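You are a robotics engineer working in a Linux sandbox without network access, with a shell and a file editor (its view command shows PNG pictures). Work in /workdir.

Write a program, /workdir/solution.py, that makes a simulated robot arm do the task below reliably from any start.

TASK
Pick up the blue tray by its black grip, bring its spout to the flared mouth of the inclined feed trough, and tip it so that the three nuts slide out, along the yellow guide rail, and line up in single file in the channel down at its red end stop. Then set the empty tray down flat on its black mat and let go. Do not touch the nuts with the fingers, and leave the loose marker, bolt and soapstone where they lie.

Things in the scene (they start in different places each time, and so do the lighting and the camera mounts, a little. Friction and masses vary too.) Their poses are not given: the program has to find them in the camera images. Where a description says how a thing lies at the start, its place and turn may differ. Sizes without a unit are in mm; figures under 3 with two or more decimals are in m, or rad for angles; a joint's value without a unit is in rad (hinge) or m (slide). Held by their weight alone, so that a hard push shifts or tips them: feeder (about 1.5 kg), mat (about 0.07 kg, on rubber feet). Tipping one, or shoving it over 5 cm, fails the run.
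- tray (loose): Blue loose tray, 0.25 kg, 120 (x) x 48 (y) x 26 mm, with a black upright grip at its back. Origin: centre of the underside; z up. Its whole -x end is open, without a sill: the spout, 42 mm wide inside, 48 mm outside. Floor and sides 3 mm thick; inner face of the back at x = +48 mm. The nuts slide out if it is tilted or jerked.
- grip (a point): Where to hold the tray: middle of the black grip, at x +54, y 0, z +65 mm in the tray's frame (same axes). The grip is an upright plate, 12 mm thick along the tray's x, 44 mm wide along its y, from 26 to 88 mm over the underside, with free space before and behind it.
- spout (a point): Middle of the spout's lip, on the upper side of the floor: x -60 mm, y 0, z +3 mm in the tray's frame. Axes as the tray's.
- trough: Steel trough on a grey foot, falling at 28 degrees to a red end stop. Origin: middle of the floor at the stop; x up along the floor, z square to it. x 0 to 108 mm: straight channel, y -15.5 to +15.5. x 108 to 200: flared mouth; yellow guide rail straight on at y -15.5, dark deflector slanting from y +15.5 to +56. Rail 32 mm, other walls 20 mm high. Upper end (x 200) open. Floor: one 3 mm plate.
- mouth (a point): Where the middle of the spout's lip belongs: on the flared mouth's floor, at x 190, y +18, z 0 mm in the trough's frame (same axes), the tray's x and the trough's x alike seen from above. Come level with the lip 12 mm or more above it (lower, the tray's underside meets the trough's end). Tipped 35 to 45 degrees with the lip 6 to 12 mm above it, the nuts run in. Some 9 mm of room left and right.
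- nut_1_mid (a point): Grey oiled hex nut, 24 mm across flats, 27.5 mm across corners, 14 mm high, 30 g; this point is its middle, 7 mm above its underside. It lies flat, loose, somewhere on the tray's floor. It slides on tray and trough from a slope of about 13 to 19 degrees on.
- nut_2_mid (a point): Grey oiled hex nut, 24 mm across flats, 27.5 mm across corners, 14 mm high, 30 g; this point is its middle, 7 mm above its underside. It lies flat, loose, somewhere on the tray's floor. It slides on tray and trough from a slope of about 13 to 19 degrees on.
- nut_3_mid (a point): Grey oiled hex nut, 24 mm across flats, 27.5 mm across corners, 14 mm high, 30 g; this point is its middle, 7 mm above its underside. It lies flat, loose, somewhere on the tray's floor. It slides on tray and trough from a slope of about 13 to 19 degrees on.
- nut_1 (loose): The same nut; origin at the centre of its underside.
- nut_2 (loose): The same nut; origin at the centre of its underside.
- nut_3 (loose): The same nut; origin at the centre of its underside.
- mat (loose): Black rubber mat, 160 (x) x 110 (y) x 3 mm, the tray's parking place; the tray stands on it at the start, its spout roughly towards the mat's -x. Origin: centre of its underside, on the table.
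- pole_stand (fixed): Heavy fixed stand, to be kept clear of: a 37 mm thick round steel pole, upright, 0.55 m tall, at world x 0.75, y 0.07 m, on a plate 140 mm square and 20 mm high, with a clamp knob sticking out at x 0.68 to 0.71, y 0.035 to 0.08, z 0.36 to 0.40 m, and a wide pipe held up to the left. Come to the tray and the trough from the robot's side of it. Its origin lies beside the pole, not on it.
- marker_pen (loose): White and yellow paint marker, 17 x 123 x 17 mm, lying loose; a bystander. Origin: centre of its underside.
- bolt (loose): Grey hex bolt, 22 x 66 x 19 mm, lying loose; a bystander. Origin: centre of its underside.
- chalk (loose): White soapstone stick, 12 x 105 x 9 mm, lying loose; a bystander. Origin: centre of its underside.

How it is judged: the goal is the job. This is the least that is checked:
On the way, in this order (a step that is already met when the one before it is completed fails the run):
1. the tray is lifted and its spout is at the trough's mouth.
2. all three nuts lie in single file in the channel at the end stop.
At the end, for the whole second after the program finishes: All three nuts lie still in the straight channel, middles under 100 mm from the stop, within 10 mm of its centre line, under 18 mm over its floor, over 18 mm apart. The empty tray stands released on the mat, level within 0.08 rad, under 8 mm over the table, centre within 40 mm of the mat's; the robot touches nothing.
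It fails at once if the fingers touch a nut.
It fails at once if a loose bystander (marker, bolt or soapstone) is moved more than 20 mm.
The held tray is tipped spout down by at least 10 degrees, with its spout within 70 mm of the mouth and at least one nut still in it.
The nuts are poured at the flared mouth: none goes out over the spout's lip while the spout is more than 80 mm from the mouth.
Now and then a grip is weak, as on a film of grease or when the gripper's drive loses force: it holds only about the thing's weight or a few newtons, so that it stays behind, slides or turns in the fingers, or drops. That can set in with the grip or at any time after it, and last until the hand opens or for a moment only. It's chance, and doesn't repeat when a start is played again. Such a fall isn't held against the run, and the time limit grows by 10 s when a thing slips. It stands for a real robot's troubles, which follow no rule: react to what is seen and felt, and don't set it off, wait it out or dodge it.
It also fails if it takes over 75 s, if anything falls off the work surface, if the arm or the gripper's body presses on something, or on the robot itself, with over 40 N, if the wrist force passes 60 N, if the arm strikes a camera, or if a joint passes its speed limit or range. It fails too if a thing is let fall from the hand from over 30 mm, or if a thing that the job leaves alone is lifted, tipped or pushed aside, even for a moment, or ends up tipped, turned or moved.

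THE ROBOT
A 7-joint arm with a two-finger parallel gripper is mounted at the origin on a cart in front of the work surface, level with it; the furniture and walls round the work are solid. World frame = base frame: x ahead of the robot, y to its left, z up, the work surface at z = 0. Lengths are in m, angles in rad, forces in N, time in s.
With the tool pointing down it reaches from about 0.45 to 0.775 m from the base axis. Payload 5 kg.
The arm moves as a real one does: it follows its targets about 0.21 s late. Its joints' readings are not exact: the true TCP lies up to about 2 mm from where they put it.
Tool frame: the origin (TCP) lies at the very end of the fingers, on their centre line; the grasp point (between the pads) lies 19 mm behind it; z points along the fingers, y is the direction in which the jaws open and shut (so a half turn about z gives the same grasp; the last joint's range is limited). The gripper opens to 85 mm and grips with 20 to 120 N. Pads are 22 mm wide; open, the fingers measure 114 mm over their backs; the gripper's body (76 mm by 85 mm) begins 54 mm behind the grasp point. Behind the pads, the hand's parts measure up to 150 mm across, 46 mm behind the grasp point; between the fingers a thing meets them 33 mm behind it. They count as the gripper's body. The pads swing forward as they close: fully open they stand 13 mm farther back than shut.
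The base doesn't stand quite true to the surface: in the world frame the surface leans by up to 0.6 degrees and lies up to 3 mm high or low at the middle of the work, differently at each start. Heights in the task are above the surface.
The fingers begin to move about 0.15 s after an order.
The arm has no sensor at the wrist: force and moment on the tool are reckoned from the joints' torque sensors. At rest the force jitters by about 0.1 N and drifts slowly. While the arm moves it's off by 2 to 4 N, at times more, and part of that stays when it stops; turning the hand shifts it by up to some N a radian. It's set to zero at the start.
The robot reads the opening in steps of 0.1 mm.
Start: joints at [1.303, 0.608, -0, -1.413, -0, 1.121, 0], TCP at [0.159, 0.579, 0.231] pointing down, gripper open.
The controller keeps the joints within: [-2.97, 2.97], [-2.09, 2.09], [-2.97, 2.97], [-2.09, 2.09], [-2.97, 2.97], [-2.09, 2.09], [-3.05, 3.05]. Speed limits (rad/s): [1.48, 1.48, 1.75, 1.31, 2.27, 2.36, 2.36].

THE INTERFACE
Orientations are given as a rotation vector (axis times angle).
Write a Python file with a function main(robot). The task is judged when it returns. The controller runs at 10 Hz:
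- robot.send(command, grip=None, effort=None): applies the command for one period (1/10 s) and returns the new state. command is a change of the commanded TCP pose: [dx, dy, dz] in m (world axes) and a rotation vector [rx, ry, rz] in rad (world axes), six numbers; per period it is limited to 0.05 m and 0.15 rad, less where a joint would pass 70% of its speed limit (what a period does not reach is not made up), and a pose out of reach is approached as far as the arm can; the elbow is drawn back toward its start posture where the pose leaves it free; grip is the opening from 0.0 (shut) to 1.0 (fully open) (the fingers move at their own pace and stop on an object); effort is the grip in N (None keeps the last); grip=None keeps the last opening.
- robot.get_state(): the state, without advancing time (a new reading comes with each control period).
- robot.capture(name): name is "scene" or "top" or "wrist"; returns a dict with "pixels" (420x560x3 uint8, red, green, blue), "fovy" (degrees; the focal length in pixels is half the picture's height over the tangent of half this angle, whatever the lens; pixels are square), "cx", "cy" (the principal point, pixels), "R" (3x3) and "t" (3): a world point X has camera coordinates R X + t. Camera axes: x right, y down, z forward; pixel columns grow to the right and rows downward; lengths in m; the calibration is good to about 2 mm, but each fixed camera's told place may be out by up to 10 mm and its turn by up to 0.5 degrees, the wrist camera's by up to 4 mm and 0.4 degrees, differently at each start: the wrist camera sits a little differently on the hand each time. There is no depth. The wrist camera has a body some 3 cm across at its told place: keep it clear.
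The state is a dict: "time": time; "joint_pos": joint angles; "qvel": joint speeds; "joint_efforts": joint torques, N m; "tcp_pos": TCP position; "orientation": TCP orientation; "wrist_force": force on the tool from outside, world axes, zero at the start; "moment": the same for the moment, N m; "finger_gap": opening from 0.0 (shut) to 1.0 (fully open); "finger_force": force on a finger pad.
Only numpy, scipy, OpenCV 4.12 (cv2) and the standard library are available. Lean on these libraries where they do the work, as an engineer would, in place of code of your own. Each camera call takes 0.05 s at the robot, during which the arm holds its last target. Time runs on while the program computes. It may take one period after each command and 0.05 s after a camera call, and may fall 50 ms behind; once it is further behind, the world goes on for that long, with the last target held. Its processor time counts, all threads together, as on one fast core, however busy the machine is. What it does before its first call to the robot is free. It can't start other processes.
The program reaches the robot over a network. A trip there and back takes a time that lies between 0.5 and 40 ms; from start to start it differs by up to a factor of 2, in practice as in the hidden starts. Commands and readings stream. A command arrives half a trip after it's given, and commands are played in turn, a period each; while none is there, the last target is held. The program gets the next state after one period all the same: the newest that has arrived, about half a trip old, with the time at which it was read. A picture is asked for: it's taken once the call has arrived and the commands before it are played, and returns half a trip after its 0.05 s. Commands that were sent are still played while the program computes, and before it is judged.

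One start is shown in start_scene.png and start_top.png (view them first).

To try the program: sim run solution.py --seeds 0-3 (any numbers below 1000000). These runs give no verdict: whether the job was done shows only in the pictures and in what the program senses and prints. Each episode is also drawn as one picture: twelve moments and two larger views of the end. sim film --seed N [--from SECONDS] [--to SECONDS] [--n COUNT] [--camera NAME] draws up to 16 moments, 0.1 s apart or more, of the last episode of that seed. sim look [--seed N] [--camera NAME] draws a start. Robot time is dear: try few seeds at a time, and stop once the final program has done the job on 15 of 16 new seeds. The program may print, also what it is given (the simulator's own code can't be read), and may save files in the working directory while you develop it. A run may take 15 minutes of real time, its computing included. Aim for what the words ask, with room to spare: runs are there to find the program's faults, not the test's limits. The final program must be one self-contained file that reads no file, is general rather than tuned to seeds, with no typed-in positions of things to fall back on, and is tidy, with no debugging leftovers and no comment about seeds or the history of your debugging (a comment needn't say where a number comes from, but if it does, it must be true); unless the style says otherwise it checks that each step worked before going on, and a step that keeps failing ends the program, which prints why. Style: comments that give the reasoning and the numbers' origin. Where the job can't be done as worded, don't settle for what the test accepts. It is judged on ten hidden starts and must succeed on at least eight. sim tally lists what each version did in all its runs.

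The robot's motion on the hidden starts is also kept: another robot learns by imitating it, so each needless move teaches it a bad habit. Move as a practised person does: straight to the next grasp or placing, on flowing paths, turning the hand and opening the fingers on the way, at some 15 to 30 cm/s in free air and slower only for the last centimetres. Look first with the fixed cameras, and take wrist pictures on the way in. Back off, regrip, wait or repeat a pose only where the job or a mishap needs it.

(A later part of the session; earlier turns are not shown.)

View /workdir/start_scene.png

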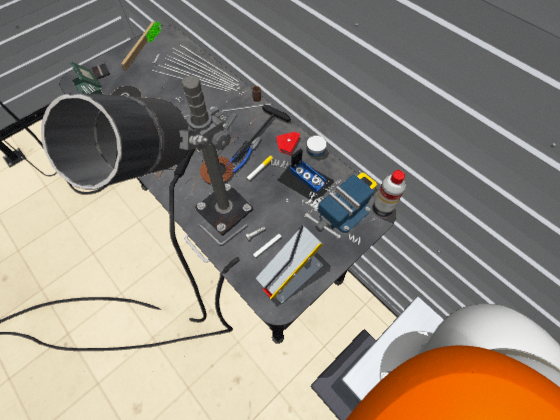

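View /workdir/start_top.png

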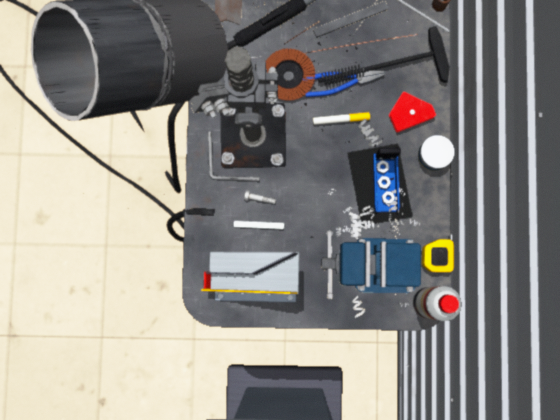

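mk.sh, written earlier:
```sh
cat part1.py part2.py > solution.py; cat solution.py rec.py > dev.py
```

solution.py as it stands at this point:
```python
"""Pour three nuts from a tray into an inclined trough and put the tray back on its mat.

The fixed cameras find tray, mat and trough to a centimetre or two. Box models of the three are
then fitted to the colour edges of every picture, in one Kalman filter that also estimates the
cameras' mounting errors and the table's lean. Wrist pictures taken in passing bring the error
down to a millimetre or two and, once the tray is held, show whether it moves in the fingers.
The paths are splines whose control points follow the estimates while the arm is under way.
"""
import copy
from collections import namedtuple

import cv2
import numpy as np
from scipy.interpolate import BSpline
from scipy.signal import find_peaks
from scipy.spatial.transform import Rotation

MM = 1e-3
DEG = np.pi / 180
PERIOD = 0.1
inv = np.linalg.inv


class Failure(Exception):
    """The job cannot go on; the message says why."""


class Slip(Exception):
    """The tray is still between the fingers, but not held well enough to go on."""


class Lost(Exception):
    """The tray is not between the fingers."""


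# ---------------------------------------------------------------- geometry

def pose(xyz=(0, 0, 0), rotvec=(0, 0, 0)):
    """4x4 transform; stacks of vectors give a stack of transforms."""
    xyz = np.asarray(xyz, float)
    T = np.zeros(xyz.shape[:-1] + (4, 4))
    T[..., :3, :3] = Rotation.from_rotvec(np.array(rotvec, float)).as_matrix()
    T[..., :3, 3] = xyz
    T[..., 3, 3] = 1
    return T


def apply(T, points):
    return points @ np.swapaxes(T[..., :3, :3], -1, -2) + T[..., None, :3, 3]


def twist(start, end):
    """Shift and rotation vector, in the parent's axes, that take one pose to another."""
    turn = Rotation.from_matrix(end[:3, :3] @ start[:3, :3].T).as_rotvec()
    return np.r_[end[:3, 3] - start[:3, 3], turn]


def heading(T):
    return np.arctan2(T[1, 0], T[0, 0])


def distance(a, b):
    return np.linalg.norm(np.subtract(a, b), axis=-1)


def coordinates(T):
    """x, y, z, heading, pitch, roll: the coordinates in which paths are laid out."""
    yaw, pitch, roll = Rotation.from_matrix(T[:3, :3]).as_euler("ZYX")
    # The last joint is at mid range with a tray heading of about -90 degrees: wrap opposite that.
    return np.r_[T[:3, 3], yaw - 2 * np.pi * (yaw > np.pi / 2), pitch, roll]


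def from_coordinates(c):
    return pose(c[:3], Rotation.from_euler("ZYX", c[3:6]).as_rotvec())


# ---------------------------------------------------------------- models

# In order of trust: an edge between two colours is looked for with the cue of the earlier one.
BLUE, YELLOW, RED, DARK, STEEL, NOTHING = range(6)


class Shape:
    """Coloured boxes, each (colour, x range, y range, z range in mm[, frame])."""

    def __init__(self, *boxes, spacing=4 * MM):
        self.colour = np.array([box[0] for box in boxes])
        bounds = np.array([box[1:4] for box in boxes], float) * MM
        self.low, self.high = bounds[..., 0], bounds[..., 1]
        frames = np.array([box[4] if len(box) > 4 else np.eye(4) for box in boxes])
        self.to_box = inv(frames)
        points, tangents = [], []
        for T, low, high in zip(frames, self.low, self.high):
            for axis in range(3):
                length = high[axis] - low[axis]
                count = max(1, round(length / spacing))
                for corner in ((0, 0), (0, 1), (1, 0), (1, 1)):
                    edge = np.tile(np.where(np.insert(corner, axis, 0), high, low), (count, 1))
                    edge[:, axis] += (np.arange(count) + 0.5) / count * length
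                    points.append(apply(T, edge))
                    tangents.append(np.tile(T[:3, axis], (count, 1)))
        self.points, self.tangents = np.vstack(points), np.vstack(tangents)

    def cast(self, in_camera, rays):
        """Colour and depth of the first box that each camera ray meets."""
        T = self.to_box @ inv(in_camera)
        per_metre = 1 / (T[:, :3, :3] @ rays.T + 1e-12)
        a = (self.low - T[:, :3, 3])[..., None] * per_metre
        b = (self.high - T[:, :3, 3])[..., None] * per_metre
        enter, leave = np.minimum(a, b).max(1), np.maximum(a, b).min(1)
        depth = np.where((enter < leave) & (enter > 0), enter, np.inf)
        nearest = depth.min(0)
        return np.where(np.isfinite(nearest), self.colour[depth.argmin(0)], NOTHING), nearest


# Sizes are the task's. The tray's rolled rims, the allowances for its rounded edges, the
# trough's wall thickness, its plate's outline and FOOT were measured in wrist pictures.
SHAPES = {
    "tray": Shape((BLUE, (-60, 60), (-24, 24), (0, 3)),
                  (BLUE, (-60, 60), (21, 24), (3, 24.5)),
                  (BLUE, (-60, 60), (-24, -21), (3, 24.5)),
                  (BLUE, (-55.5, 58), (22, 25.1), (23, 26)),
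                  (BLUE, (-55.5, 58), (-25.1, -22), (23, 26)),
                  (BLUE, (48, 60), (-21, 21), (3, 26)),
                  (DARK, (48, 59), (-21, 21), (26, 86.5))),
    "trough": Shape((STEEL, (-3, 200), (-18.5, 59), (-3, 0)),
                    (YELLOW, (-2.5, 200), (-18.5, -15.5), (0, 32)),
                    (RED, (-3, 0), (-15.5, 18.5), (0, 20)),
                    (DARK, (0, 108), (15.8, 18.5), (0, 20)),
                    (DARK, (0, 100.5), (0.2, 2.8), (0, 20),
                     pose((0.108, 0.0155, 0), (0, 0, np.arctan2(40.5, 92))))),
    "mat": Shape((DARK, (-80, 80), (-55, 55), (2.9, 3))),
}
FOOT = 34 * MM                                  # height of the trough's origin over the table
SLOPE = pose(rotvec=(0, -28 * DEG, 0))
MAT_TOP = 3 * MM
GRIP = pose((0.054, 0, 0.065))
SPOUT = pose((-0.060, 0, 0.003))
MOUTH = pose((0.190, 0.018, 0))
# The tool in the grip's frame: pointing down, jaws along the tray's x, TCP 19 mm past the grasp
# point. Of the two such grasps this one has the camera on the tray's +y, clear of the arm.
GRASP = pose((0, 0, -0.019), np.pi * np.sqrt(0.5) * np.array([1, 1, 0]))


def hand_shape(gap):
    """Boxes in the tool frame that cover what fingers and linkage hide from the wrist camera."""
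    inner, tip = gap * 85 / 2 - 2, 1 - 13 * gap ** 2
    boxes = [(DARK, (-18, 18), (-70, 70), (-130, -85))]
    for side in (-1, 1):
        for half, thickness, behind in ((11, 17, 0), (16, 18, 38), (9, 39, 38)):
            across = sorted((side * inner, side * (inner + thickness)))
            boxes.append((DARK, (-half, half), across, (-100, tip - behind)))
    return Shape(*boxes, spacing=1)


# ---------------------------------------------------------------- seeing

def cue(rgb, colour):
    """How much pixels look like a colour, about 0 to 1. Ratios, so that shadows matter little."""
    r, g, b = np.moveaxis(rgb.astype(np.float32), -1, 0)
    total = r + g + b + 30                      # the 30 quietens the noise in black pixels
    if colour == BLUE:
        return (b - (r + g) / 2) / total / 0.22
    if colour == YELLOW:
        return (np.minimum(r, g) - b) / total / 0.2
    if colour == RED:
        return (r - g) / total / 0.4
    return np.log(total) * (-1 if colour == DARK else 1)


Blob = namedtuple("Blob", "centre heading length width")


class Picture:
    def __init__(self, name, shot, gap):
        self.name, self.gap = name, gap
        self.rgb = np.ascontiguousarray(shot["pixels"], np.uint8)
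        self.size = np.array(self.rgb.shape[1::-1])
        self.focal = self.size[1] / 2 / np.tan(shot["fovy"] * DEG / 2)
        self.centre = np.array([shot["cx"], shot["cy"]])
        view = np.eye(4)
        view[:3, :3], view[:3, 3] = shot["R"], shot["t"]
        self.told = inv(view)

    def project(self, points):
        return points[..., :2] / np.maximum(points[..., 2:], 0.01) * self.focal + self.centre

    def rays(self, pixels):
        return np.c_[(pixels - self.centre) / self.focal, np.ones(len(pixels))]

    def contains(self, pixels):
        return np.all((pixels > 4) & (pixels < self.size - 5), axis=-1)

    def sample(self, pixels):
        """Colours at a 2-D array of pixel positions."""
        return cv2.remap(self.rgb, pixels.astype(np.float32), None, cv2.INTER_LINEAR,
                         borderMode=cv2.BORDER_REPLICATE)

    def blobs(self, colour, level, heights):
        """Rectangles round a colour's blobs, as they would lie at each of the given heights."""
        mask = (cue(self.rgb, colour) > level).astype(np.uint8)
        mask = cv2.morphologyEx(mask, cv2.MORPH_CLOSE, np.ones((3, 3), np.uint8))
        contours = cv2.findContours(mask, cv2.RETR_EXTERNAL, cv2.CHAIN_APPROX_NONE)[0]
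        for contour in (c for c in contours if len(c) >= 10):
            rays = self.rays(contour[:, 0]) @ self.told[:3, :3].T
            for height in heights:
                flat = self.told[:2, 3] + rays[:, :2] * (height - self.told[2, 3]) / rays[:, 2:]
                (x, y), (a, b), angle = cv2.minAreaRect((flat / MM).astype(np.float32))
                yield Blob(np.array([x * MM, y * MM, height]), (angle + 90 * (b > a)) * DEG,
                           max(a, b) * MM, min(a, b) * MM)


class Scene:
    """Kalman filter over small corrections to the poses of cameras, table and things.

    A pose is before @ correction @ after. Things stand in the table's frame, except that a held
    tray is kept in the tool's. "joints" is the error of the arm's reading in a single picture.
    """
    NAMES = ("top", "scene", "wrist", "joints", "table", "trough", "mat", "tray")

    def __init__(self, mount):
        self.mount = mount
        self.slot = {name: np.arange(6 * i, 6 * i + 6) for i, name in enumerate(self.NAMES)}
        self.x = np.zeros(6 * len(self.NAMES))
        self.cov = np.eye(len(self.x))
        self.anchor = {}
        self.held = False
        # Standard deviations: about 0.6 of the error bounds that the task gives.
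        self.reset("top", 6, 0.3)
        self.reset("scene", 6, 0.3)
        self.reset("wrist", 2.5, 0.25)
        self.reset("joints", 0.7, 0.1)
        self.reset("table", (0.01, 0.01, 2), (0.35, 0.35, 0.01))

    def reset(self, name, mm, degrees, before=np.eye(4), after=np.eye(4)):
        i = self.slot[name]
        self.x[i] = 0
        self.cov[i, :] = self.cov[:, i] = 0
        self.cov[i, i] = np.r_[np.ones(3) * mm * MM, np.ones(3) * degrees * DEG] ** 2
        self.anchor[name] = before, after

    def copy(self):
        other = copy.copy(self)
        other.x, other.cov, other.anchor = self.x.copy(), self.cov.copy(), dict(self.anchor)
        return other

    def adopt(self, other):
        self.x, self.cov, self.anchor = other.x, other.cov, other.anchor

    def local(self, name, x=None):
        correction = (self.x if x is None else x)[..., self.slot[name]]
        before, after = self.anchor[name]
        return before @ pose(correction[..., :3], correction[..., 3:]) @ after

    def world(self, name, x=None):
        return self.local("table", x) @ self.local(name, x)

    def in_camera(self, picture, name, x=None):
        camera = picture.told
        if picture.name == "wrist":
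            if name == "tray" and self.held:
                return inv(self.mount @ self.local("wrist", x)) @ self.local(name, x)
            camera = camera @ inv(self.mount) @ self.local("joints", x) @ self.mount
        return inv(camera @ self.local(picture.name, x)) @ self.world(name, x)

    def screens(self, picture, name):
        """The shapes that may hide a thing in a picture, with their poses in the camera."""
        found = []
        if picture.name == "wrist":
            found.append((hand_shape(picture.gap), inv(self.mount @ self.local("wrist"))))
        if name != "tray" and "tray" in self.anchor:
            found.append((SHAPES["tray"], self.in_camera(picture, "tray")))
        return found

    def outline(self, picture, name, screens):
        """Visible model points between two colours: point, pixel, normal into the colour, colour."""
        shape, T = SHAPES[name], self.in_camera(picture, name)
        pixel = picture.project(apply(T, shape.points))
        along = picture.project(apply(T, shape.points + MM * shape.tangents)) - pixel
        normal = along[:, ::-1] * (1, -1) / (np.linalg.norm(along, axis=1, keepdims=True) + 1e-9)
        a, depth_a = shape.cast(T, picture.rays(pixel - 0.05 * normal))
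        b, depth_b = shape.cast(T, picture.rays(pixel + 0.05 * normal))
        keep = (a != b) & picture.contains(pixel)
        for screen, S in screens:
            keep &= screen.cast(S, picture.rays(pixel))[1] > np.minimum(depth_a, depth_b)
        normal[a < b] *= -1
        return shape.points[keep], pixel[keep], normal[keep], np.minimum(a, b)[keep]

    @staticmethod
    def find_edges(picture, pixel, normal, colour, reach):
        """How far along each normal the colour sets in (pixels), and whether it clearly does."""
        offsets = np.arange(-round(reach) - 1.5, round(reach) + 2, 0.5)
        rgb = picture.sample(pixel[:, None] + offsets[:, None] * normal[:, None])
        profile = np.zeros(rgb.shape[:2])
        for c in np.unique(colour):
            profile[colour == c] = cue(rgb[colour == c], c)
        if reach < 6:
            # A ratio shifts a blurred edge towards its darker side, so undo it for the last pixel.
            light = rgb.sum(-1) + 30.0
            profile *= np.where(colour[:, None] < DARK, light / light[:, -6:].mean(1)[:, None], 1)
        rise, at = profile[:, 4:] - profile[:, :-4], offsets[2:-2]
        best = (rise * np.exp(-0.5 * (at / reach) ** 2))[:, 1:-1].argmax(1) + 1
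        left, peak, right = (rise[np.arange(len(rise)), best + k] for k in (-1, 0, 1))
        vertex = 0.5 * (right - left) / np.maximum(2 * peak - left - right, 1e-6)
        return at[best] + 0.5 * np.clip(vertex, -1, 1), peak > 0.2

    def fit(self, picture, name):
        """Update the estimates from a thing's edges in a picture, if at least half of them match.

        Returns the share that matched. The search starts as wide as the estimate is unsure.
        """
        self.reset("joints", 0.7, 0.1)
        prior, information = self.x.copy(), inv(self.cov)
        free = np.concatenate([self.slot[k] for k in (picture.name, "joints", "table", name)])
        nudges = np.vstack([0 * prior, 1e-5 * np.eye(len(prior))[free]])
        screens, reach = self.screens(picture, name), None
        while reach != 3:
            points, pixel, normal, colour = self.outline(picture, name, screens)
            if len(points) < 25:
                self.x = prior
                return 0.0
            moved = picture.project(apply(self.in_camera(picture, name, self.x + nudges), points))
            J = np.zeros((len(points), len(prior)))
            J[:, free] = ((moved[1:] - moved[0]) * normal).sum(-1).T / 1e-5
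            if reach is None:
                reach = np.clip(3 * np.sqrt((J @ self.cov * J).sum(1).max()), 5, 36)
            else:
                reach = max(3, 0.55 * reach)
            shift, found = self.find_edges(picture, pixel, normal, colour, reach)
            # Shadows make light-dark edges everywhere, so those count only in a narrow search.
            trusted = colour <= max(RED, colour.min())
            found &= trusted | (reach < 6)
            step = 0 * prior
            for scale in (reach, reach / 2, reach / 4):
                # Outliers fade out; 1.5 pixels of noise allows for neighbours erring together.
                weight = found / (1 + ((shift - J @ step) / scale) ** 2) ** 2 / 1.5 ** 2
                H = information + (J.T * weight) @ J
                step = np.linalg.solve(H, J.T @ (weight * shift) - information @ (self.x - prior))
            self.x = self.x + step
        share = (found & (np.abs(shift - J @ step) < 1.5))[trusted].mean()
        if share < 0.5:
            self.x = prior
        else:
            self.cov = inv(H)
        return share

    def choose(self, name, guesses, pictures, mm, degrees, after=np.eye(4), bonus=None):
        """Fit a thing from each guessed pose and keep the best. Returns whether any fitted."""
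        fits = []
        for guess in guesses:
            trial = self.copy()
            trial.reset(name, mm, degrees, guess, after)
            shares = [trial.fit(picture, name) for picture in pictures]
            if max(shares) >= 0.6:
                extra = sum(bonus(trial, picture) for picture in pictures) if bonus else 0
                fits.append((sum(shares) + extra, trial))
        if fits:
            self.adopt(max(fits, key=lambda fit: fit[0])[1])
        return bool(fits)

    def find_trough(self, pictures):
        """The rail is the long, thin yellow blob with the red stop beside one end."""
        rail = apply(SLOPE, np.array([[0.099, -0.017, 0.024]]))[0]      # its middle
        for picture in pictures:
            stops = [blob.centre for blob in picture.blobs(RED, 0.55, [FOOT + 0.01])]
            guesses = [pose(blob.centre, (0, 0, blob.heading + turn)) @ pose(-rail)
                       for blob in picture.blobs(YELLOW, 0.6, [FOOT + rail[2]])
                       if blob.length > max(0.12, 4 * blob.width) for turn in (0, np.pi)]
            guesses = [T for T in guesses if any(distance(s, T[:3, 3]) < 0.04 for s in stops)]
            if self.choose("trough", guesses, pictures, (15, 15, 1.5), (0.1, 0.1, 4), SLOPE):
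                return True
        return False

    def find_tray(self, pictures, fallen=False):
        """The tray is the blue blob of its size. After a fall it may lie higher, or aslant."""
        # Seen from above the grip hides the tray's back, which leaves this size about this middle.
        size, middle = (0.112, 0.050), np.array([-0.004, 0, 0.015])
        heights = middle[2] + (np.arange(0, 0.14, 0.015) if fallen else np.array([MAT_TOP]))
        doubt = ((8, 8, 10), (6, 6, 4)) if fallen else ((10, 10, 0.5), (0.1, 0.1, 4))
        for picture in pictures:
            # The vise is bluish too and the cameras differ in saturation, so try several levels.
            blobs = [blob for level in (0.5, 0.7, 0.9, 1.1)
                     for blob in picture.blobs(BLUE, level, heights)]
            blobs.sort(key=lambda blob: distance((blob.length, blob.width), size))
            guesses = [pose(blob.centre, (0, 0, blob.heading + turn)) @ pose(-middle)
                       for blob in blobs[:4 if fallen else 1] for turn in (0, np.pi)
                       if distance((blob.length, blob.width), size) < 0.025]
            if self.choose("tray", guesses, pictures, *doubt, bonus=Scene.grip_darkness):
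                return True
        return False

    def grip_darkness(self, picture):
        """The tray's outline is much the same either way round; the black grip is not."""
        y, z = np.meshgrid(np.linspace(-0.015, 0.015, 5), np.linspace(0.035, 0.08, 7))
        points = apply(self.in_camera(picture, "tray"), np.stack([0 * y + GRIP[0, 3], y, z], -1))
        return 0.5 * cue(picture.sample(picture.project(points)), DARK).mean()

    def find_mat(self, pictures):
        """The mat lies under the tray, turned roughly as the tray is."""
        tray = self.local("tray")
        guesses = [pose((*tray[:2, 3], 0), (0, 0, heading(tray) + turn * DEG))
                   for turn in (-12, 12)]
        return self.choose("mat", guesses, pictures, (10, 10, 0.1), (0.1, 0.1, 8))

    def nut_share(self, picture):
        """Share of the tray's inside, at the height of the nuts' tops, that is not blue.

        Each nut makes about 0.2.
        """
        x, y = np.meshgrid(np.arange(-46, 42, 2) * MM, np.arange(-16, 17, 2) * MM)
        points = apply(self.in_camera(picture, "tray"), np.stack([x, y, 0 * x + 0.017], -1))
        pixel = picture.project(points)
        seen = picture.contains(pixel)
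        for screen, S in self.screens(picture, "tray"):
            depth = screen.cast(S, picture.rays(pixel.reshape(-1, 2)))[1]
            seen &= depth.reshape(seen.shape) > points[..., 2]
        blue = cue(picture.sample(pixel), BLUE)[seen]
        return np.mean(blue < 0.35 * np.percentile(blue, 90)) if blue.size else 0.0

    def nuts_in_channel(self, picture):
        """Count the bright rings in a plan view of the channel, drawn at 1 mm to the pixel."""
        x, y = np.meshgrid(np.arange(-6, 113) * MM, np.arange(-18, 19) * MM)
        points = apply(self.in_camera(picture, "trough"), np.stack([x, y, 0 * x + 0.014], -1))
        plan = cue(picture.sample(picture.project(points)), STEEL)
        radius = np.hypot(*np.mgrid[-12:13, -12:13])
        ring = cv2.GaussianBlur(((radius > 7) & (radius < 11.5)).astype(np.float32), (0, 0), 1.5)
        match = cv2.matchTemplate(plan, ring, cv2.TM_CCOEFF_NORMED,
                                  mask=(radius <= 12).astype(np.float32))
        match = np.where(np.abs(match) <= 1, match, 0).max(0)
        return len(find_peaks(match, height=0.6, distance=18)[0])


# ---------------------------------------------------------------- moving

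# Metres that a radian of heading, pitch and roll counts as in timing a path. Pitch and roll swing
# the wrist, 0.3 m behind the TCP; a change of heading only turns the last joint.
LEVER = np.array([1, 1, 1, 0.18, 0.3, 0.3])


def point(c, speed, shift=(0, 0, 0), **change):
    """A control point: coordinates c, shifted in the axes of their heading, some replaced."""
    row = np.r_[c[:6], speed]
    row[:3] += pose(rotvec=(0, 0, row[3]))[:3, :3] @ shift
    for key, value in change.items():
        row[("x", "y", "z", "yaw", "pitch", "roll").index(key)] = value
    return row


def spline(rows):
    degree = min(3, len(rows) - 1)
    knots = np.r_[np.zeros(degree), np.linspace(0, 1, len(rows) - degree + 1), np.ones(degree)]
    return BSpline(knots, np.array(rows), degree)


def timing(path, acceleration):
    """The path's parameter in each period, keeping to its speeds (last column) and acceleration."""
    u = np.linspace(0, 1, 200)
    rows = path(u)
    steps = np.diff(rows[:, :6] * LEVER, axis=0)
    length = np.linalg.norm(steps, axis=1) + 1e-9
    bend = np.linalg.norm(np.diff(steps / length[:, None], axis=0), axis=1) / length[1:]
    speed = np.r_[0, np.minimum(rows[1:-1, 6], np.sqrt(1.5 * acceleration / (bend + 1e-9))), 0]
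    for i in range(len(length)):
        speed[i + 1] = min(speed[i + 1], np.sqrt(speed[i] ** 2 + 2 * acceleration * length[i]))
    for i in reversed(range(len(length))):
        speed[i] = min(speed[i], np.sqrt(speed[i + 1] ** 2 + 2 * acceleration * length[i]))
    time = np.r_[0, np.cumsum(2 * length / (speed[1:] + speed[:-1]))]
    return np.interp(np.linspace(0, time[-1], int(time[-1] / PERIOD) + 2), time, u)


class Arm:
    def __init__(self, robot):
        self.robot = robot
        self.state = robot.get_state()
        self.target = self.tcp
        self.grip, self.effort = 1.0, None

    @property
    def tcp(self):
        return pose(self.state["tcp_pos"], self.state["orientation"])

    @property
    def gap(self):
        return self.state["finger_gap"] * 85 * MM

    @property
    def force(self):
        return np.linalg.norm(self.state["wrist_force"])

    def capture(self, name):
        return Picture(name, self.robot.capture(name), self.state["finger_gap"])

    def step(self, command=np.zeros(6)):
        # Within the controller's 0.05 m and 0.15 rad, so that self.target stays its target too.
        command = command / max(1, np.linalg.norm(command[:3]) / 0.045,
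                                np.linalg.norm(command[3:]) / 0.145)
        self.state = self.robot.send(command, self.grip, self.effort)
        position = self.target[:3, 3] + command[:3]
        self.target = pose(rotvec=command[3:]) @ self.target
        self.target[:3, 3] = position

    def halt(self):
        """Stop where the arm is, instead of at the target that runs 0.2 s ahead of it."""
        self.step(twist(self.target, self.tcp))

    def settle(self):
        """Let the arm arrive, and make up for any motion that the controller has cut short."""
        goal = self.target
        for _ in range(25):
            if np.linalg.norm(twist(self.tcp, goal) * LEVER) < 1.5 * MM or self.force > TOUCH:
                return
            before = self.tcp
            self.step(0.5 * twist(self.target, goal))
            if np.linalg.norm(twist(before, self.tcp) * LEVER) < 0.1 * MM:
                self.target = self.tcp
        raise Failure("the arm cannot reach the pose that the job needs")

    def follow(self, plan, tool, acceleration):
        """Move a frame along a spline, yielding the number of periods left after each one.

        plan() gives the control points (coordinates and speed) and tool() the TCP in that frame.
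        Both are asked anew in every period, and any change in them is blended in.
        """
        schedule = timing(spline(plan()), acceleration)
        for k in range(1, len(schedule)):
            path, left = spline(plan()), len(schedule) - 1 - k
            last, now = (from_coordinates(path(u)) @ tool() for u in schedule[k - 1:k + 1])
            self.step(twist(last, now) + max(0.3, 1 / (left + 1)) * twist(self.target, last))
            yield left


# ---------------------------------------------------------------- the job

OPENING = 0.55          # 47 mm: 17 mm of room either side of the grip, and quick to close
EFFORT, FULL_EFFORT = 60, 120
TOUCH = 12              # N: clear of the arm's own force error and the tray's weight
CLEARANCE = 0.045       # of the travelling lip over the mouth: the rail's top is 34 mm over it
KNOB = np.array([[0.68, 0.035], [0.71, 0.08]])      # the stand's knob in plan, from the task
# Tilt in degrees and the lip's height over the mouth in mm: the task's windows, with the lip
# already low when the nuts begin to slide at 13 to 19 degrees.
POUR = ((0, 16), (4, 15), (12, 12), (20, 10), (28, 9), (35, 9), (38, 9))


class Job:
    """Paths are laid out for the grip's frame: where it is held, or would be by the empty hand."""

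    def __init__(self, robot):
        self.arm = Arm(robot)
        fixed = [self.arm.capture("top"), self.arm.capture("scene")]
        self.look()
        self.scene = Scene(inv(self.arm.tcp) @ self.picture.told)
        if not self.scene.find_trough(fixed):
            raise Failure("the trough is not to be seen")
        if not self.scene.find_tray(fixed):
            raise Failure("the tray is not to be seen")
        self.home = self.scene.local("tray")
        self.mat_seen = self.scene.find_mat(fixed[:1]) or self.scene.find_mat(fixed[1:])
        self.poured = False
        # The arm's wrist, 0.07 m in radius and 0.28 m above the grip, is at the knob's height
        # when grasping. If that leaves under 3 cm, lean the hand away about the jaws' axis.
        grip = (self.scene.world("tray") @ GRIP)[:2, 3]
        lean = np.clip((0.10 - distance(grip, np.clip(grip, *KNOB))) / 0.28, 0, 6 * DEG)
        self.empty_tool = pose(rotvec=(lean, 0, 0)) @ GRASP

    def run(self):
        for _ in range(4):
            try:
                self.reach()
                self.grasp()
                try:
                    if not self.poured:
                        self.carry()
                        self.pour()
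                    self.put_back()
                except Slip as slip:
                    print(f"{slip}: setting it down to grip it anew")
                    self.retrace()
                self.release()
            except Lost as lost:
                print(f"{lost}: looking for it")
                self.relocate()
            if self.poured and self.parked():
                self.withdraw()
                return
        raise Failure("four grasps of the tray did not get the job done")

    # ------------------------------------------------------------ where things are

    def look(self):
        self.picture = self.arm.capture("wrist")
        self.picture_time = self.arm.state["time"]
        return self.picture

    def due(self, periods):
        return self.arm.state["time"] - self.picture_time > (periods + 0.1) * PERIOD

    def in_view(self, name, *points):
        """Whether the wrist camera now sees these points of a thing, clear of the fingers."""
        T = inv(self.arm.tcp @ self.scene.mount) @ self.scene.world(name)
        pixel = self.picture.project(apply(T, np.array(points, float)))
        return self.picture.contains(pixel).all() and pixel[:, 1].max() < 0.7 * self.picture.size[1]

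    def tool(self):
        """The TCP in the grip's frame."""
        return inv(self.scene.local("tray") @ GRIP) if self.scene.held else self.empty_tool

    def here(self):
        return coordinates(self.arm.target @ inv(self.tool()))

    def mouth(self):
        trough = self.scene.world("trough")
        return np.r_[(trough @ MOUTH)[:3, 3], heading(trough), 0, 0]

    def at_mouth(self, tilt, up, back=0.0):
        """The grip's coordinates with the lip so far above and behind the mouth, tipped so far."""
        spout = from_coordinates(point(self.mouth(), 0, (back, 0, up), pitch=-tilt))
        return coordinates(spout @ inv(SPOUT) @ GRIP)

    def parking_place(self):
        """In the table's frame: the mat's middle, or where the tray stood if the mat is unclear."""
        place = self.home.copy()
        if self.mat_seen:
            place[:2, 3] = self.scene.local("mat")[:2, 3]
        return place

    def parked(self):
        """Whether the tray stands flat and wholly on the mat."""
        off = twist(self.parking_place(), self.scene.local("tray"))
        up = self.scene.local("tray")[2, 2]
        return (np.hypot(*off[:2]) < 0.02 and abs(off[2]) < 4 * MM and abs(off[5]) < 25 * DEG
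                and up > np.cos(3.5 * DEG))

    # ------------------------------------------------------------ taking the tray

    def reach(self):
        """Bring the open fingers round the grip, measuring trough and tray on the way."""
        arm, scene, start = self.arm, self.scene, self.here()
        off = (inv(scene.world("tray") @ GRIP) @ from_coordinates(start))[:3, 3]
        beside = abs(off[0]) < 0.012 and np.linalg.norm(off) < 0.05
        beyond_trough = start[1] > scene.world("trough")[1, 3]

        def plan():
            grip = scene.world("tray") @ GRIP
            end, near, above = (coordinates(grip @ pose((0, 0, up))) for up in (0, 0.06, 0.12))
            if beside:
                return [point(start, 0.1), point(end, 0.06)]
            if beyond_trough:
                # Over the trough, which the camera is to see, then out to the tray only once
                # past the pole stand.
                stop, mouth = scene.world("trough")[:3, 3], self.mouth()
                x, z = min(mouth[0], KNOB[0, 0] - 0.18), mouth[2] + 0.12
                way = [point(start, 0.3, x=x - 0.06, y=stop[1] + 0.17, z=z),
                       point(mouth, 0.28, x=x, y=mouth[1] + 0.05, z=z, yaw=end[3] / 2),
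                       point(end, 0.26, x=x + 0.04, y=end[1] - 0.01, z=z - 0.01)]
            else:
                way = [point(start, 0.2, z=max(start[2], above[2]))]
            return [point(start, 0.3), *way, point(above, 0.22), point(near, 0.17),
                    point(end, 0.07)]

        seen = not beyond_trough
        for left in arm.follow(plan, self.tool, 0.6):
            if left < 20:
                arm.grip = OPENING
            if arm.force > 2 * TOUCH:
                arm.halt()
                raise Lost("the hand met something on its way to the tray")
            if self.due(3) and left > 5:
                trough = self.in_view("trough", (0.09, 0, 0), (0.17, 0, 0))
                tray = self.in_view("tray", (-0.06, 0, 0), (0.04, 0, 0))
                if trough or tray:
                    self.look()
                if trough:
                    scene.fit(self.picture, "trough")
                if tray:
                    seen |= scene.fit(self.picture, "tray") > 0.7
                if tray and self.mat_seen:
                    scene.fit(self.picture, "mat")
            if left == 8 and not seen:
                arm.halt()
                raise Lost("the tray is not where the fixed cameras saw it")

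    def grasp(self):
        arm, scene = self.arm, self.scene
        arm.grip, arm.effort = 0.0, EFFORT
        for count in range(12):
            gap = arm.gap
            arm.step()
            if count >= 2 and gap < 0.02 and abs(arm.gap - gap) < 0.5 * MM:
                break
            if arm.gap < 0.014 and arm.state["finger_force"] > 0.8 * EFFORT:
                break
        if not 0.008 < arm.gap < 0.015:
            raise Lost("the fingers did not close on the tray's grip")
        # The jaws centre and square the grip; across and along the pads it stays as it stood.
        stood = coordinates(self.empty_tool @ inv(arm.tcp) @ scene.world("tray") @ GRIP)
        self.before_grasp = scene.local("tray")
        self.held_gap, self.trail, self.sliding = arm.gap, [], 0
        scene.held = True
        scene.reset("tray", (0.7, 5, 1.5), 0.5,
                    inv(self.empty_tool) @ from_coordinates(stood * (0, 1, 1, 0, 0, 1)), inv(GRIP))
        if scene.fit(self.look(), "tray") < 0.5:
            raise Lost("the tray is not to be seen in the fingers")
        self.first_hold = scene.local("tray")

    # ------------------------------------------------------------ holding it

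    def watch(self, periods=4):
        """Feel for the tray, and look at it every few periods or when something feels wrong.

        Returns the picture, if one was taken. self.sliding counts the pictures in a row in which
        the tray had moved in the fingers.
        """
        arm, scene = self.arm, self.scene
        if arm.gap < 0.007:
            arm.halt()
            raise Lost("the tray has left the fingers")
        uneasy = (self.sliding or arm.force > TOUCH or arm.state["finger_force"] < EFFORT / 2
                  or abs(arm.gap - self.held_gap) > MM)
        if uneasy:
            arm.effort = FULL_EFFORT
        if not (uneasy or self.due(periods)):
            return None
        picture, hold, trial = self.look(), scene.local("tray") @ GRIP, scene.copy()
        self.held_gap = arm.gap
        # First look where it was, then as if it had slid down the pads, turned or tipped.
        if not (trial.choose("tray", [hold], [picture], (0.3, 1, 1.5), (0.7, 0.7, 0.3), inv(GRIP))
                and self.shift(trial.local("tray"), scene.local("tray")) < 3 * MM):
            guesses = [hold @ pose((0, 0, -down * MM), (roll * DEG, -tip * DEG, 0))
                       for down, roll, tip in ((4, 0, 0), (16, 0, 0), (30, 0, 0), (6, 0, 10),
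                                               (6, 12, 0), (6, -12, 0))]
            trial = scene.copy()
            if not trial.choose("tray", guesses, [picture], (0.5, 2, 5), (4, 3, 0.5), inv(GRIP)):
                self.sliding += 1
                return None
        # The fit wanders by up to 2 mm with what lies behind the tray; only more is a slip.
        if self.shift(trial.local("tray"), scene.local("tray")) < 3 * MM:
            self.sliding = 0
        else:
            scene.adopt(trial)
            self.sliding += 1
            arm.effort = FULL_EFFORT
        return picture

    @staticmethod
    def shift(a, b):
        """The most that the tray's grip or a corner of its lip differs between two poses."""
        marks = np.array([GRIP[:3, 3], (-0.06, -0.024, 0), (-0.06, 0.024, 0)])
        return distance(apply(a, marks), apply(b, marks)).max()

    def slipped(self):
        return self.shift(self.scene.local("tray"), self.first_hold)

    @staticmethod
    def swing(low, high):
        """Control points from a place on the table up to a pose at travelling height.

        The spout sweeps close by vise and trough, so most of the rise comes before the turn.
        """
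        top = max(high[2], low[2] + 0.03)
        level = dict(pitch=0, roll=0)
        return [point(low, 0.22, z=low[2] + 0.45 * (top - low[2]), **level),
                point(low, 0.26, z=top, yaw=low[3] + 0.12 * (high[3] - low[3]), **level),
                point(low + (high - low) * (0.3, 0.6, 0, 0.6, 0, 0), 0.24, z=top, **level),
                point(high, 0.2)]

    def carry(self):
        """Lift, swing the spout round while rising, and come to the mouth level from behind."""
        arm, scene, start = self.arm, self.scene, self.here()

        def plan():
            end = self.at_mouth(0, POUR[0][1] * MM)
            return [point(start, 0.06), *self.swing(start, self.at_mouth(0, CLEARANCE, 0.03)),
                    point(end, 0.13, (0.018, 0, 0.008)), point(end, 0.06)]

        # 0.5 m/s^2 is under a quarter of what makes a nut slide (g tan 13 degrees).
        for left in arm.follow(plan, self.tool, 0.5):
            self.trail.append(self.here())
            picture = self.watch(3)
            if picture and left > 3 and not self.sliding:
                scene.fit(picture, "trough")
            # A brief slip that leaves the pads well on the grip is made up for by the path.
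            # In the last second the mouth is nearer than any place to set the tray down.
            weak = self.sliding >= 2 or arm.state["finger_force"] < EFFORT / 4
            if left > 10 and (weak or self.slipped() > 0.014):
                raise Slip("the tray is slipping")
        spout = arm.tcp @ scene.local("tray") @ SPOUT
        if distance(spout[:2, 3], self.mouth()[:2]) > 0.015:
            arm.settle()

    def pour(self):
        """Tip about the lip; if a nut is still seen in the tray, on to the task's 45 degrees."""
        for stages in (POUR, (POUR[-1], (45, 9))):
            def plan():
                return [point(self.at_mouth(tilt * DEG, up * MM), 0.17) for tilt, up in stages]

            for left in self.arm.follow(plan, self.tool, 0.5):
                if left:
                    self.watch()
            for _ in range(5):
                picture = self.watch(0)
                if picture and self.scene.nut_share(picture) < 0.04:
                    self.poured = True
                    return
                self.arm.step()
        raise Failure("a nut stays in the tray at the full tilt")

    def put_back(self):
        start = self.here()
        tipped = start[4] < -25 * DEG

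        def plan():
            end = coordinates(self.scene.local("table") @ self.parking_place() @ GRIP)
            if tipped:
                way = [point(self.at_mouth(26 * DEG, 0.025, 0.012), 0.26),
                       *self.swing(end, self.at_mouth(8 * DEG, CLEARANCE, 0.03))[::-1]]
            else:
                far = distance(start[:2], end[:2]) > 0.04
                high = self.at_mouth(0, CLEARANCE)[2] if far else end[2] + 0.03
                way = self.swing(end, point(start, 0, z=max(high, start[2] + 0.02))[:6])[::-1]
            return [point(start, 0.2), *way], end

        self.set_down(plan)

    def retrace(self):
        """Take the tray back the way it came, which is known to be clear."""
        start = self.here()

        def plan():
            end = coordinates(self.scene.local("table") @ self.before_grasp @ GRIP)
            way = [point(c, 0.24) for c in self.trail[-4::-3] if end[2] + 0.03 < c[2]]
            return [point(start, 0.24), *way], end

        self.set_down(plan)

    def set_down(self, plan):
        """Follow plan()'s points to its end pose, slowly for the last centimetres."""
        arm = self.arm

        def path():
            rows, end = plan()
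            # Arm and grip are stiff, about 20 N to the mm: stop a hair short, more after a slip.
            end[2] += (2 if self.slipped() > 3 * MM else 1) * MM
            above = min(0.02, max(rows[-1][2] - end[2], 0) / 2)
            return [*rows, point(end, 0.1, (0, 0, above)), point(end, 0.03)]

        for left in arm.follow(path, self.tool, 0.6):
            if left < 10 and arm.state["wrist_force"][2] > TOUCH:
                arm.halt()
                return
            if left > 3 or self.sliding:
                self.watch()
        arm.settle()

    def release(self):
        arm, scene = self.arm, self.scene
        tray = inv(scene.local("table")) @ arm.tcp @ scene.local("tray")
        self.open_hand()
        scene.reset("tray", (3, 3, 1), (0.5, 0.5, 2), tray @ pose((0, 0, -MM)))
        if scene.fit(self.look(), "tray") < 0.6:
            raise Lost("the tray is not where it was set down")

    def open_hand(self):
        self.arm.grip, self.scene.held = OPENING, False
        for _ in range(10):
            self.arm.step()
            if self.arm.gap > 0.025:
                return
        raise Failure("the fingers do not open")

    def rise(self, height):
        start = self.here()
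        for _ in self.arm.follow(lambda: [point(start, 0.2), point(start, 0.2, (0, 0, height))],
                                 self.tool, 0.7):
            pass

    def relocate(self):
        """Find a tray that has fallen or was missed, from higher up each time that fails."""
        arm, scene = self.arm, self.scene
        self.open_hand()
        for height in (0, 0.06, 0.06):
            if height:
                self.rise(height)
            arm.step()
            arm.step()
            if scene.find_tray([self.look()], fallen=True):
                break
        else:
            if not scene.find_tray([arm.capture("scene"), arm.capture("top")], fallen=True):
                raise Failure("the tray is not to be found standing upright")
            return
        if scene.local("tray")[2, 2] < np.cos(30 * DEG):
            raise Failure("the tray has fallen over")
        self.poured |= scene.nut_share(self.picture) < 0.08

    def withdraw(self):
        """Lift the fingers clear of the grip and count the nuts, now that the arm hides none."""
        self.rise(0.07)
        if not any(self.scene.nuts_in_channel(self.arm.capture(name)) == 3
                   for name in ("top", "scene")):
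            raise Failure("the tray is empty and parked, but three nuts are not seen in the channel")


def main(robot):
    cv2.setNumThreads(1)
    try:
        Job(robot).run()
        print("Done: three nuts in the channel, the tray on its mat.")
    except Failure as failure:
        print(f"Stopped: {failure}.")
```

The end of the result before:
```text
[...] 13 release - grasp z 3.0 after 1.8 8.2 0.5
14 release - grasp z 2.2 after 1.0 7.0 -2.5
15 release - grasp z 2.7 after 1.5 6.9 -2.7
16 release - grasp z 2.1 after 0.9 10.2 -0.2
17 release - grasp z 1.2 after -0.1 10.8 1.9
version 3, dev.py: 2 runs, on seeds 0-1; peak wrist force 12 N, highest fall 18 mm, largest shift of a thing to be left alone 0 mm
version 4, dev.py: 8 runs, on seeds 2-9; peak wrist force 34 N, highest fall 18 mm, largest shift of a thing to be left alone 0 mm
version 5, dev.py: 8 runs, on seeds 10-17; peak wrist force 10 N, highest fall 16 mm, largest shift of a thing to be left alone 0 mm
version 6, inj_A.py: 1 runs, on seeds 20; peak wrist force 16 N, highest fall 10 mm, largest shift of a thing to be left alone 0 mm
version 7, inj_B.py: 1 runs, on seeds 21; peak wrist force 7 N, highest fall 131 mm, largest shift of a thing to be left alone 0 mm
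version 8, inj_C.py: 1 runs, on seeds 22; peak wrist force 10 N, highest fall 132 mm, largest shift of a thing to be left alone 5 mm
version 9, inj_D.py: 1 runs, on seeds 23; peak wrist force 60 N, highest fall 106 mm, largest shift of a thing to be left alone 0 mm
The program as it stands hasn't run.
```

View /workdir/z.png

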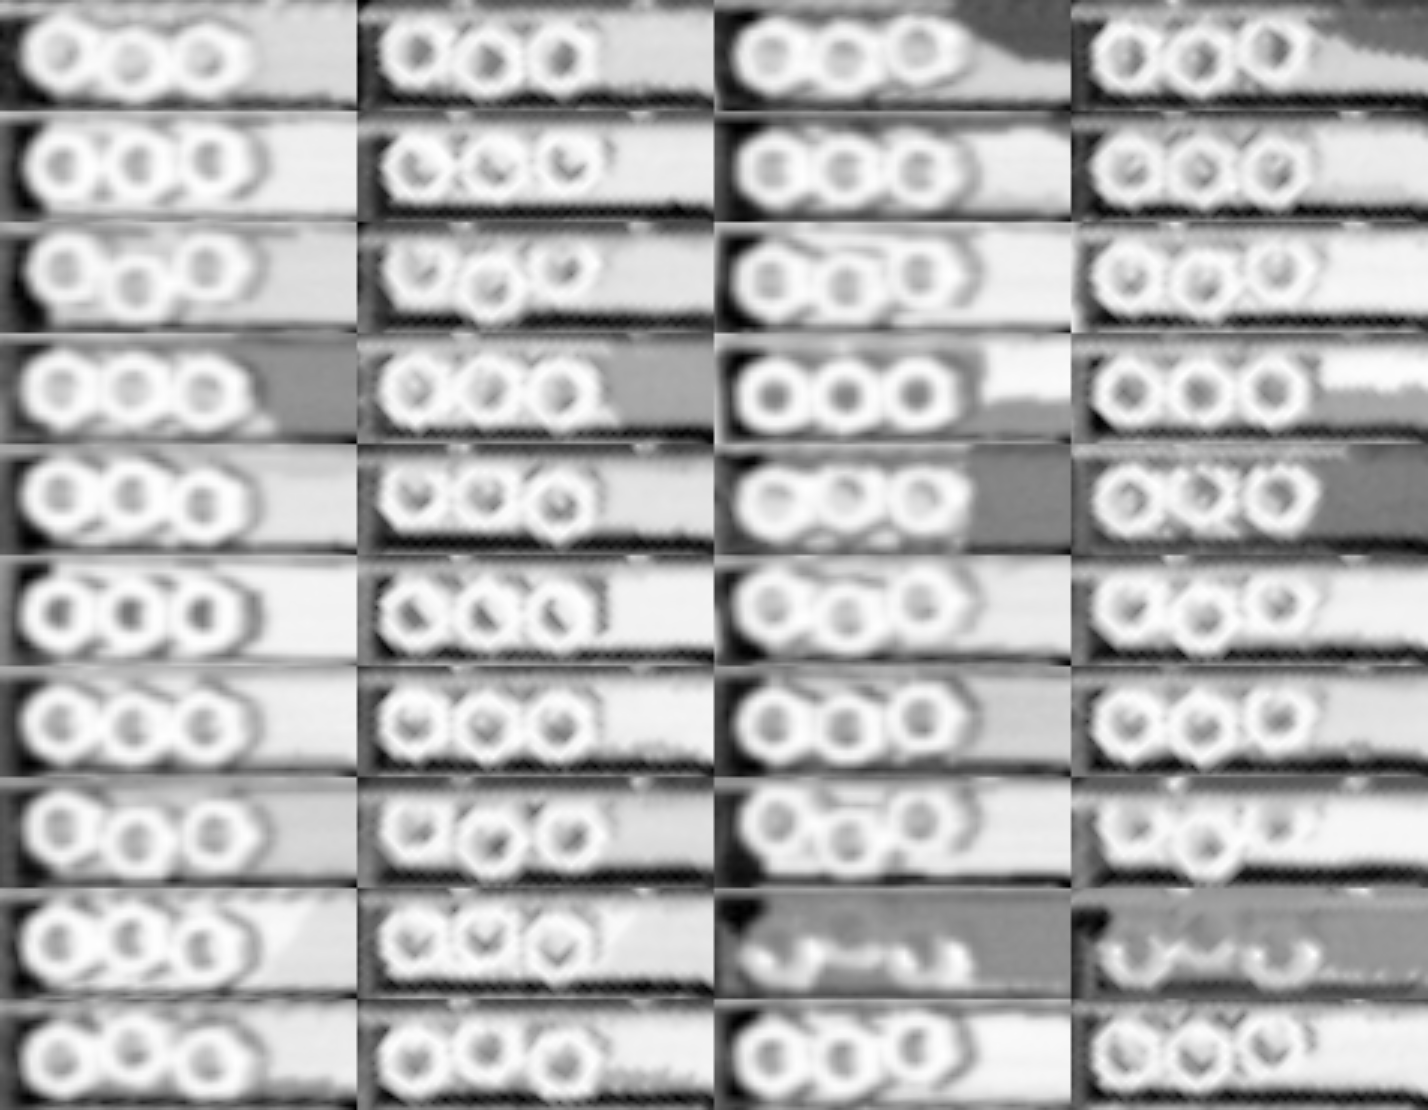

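```bash
cd /workdir; python3 - <<'E'
s=open('part1.py').read()
def rep(a,b):
    global s
    assert s.count(a)==1,a
    s=s.replace(a,b)
rep("from collections import namedtuple\n","from collections import namedtuple\nfrom functools import lru_cache\n")
rep("def hand_shape(gap):","@lru_cache\ndef hand_shape(gap):")
rep("hand_shape(picture.gap)","hand_shape(round(picture.gap, 2))")
rep('''    def adopt(self, other):
        self.x, self.cov, self.anchor = other.x, other.cov, other.anchor

''','')
rep('''            self.adopt(max(fits, key=lambda fit: fit[0])[1])
''','''            best = max(fits, key=lambda fit: fit[0])[1]
            self.x, self.cov, self.anchor = best.x, best.cov, best.anchor
''')
a=s.index("    def nuts_in_channel")
s=s[:a]+'''    def nuts_in_channel(self, picture):
        """Count the nuts in a plan view of the channel, drawn at 1 mm to the pixel.

        A nut is a place where the ring of its top face is lighter than its hole in three
        directions out of four, which holds even with a shadow across it.
        """
        x, y = np.meshgrid(np.arange(-6, 113) * MM, np.arange(-18, 19) * MM)
        points = apply(self.in_camera(picture, "trough"), np.stack([x, y, 0 * x + 0.014], -1))
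        plan = cue(picture.sample(picture.project(points)), STEEL)
        around = np.lib.stride_tricks.sliding_window_view(plan, (25, 25))
        angle = np.arange(16) * np.pi / 8
        ring, hole = (around[..., np.rint(12 + r * np.sin(angle)).astype(int),
                             np.rint(12 + r * np.cos(angle)).astype(int)] for r in (9.5, 4))
        contrast = np.percentile(ring - hole, 25, axis=-1).max(0)
        return len(find_peaks(contrast, height=0.04, distance=20)[0])
'''
rep('''    def nut_share(''','''    def slide_in_hand(self, picture):
        """How the held tray has moved from its estimate, in its own frame; None if not found.

        It is sought where it was, then as if it had slid down the pads, tipped or turned. The
        camera's estimate is held fixed, or it would take up part of the movement.
        """
        tray = self.local("tray")
        guesses = [(0, 0, 0), (6, 0, 0), (18, 0, 0), (32, 0, 0), (6, 10, 0), (6, 0, 12), (6, 0, -12)]
        best, found = 0.6, None
        for down, tip, turn in guesses:
            trial = self.copy()
            trial.reset("wrist", 0.01, 0.001, self.local("wrist"))
            guess = tray @ GRIP @ pose((0, 0, -down * MM), (turn * DEG, -tip * DEG, 0))
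            doubt = ((0.7, 2, 6), (4, 3, 0.5)) if down else ((0.3, 1, 2.5), (0.7, 0.7, 0.3))
            trial.reset("tray", *doubt, guess, inv(GRIP))
            share = trial.fit(picture, "tray")
            if share > best:
                best, found = share, inv(tray) @ trial.local("tray")
            if share > 0.75:
                break
        return found

    def nut_share(''')
rep('''    def copy(self):''','''    def move(self, name, change):
        """A thing has moved by a known change of pose, given in its own frame."""
        before, after = self.anchor[name]
        self.anchor[name] = before, after @ change

    def copy(self):''')
open('part1.py','w').write(s)

s=open('part2.py').read()
a=s.index("        picture, hold, trial = ");b=s.index("    @staticmethod\n    def swing")
s=s[:a]+'''        self.held_gap = arm.gap
        slide = scene.slide_in_hand(self.look())
        if slide is None and arm.state["finger_force"] < EFFORT / 4:
            arm.halt()
            raise Lost("the tray is neither seen nor felt in the fingers")
        if slide is not None and extent(slide) < WANDER:
            self.sliding = 0
            return self.picture
        self.sliding += 1
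        arm.effort = FULL_EFFORT
        if slide is None:
            return None
        scene.move("tray", slide)
        self.slide = self.slide @ slide
        return self.picture

'''+s[b:]
rep('''class Job:''','''def extent(change):
    """The most that a change of the tray's pose moves its grip or a corner of its lip."""
    marks = np.array([GRIP[:3, 3], (-0.06, -0.024, 0), (-0.06, 0.024, 0)])
    return distance(apply(change, marks), marks).max()


class Job:''')
rep("KNOB = np","WANDER = 3.5 * MM       # sag and the error of a fit stay below this; more is a slip\nKNOB = np")
rep("        self.first_hold = scene.local(\"tray\")\n","")
rep("self.held_gap, self.trail, self.sliding = arm.gap, [], 0","self.held_gap, self.trail, self.sliding, self.slide = arm.gap, [], 0, np.eye(4)")
rep("self.slipped() > 0.014","extent(self.slide) > 0.014")
rep('''arm.state["finger_force"] < EFFORT / 2
                  or abs''','''abs''')
rep('''abs(arm.gap - self.held_gap) > MM)''','''abs(arm.gap - self.held_gap) > MM
                  or arm.state["finger_force"] < 0.75 * EFFORT)''')
rep("seen = not beyond_trough","seen = beside")
rep("the tray is not where the fixed cameras saw it","the tray is not where it was thought to be")
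a=s.index("    def put_back");b=s.index("    def open_hand")
s=s[:a]+'''    def put_back(self):
        start = self.here()

        def way(end):
            if start[4] < -25 * DEG:
                return [point(self.at_mouth(26 * DEG, 0.025, 0.012), 0.26),
                        *self.swing(end, self.at_mouth(8 * DEG, CLEARANCE, 0.03))[::-1]]
            # Picked up again after a fall.
            far = distance(start[:2], end[:2]) > 0.04
            high = max(self.at_mouth(0, CLEARANCE)[2] if far else 0, start[2] + 0.03)
            return self.swing(end, point(start, 0, z=high)[:6])[::-1]

        self.set_down(self.parking_place(), way)

    def retrace(self):
        """Take the tray back the way it came, which is known to be clear."""
        now = self.arm.tcp @ self.scene.local("tray")
        if extent(inv(self.scene.local("table") @ self.place) @ now) < 5 * MM:
            self.arm.halt()     # it has stayed behind
        else:
            self.set_down(self.place, lambda end: [point(c, 0.24) for c in self.trail[-4::-3]
                                                   if c[2] > end[2] + 0.03])

    def set_down(self, place, way):
        """Take the tray through the points way(end) to a place in the table's frame."""
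        arm, start, self.place = self.arm, self.here(), place

        def plan():
            end = coordinates(self.scene.local("table") @ place @ GRIP)
            # Arm and grip are stiff, about 20 N to the mm: stop a hair short, more after a slip.
            end[2] += (2 if extent(self.slide) else 1) * MM
            return [point(start, 0.2), *points(end), point(end, 0.1, (0, 0, above)),
                    point(end, 0.03)]

        for left in arm.follow(plan, self.tool, 0.6):
            if left < 10 and arm.state["wrist_force"][2] > TOUCH:
                arm.halt()
                return
            if left > 3 or self.sliding:
                self.watch()
        arm.settle()

    def release(self):
        self.open_hand()
        self.scene.reset("tray", (3, 3, 1), (0.5, 0.5, 2), self.place)
        if self.scene.fit(self.look(), "tray") < 0.6:
            raise Lost("the tray is not where it was set down")

'''+s[b:]
rep('''        def plan():
            end = coordinates(self.scene.local("table") @ place @ GRIP)
            # Arm and grip are stiff, about 20 N to the mm: stop a hair short, more after a slip.
            end[2] += (2 if extent(self.slide) else 1) * MM
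            return [point(start, 0.2), *points(end), point(end, 0.1, (0, 0, above)),
                    point(end, 0.03)]
''','''        def plan():
            end = coordinates(self.scene.local("table") @ place @ GRIP)
            rows = [point(start, 0.2), *way(end)]
            # Arm and grip are stiff, about 20 N to the mm: stop a hair short, more after a slip.
            end[2] += (2 if extent(self.slide) > WANDER else 1) * MM
            above = np.clip((rows[-1][2] - end[2]) / 2, 0, 0.02)
            return [*rows, point(end, 0.1, (0, 0, above)), point(end, 0.03)]
''')
rep('''            self.set_down(self.place, lambda end: [point(c, 0.24) for c in self.trail[-4::-3]
                                                   if c[2] > end[2] + 0.03])
''','''            way = [point(c, 0.24) for c in self.trail[-4::-3] if c[2] > self.trail[0][2] + 0.03]
            self.set_down(self.place, lambda end: way)
''')
rep("self.before_grasp = scene","self.place = scene")
rep('''        uneasy = (''','''        if arm.force > 3 * TOUCH:
            arm.halt()
            arm.settle()
            raise Failure("the tray has run into something")
        uneasy = (''')
open('part2.py','w').write(s)
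s=open('rec.py').read();s=s.replace("self.slipped()","extent(self.slide)");open('rec.py','w').write(s)
E
sh mk.sh; sed -n '/    def watch/,/    def carry/p' solution.py
```

```text
    def watch(self, periods=4):
        """Feel for the tray, and look at it every few periods or when something feels wrong.

        Returns the picture, if one was taken. self.sliding counts the pictures in a row in which
        the tray had moved in the fingers.
        """
        arm, scene = self.arm, self.scene
        if arm.gap < 0.007:
            arm.halt()
            raise Lost("the tray has left the fingers")
        if arm.force > 3 * TOUCH:
            arm.halt()
            arm.settle()
            raise Failure("the tray has run into something")
        uneasy = (self.sliding or arm.force > TOUCH or abs(arm.gap - self.held_gap) > MM
                  or arm.state["finger_force"] < 0.75 * EFFORT)
        if uneasy:
            arm.effort = FULL_EFFORT
        if not (uneasy or self.due(periods)):
            return None
        self.held_gap = arm.gap
        slide = scene.slide_in_hand(self.look())
        if slide is None and arm.state["finger_force"] < EFFORT / 4:
            arm.halt()
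            raise Lost("the tray is neither seen nor felt in the fingers")
        if slide is not None and extent(slide) < WANDER:
            self.sliding = 0
            return self.picture
        self.sliding += 1
        arm.effort = FULL_EFFORT
        if slide is None:
            return None
        scene.move("tray", slide)
        self.slide = self.slide @ slide
        return self.picture

    @staticmethod
    def swing(low, high):
        """Control points from a place on the table up to a pose at travelling height.

        The spout sweeps close by vise and trough, so most of the rise comes before the turn.
        """
        top = max(high[2], low[2] + 0.03)
        level = dict(pitch=0, roll=0)
        return [point(low, 0.22, z=low[2] + 0.45 * (top - low[2]), **level),
                point(low, 0.26, z=top, yaw=low[3] + 0.12 * (high[3] - low[3]), **level),
                point(low + (high - low) * (0.3, 0.6, 0, 0.6, 0, 0), 0.24, z=top, **level),
                point(high, 0.2)]

    def carry(self):
```

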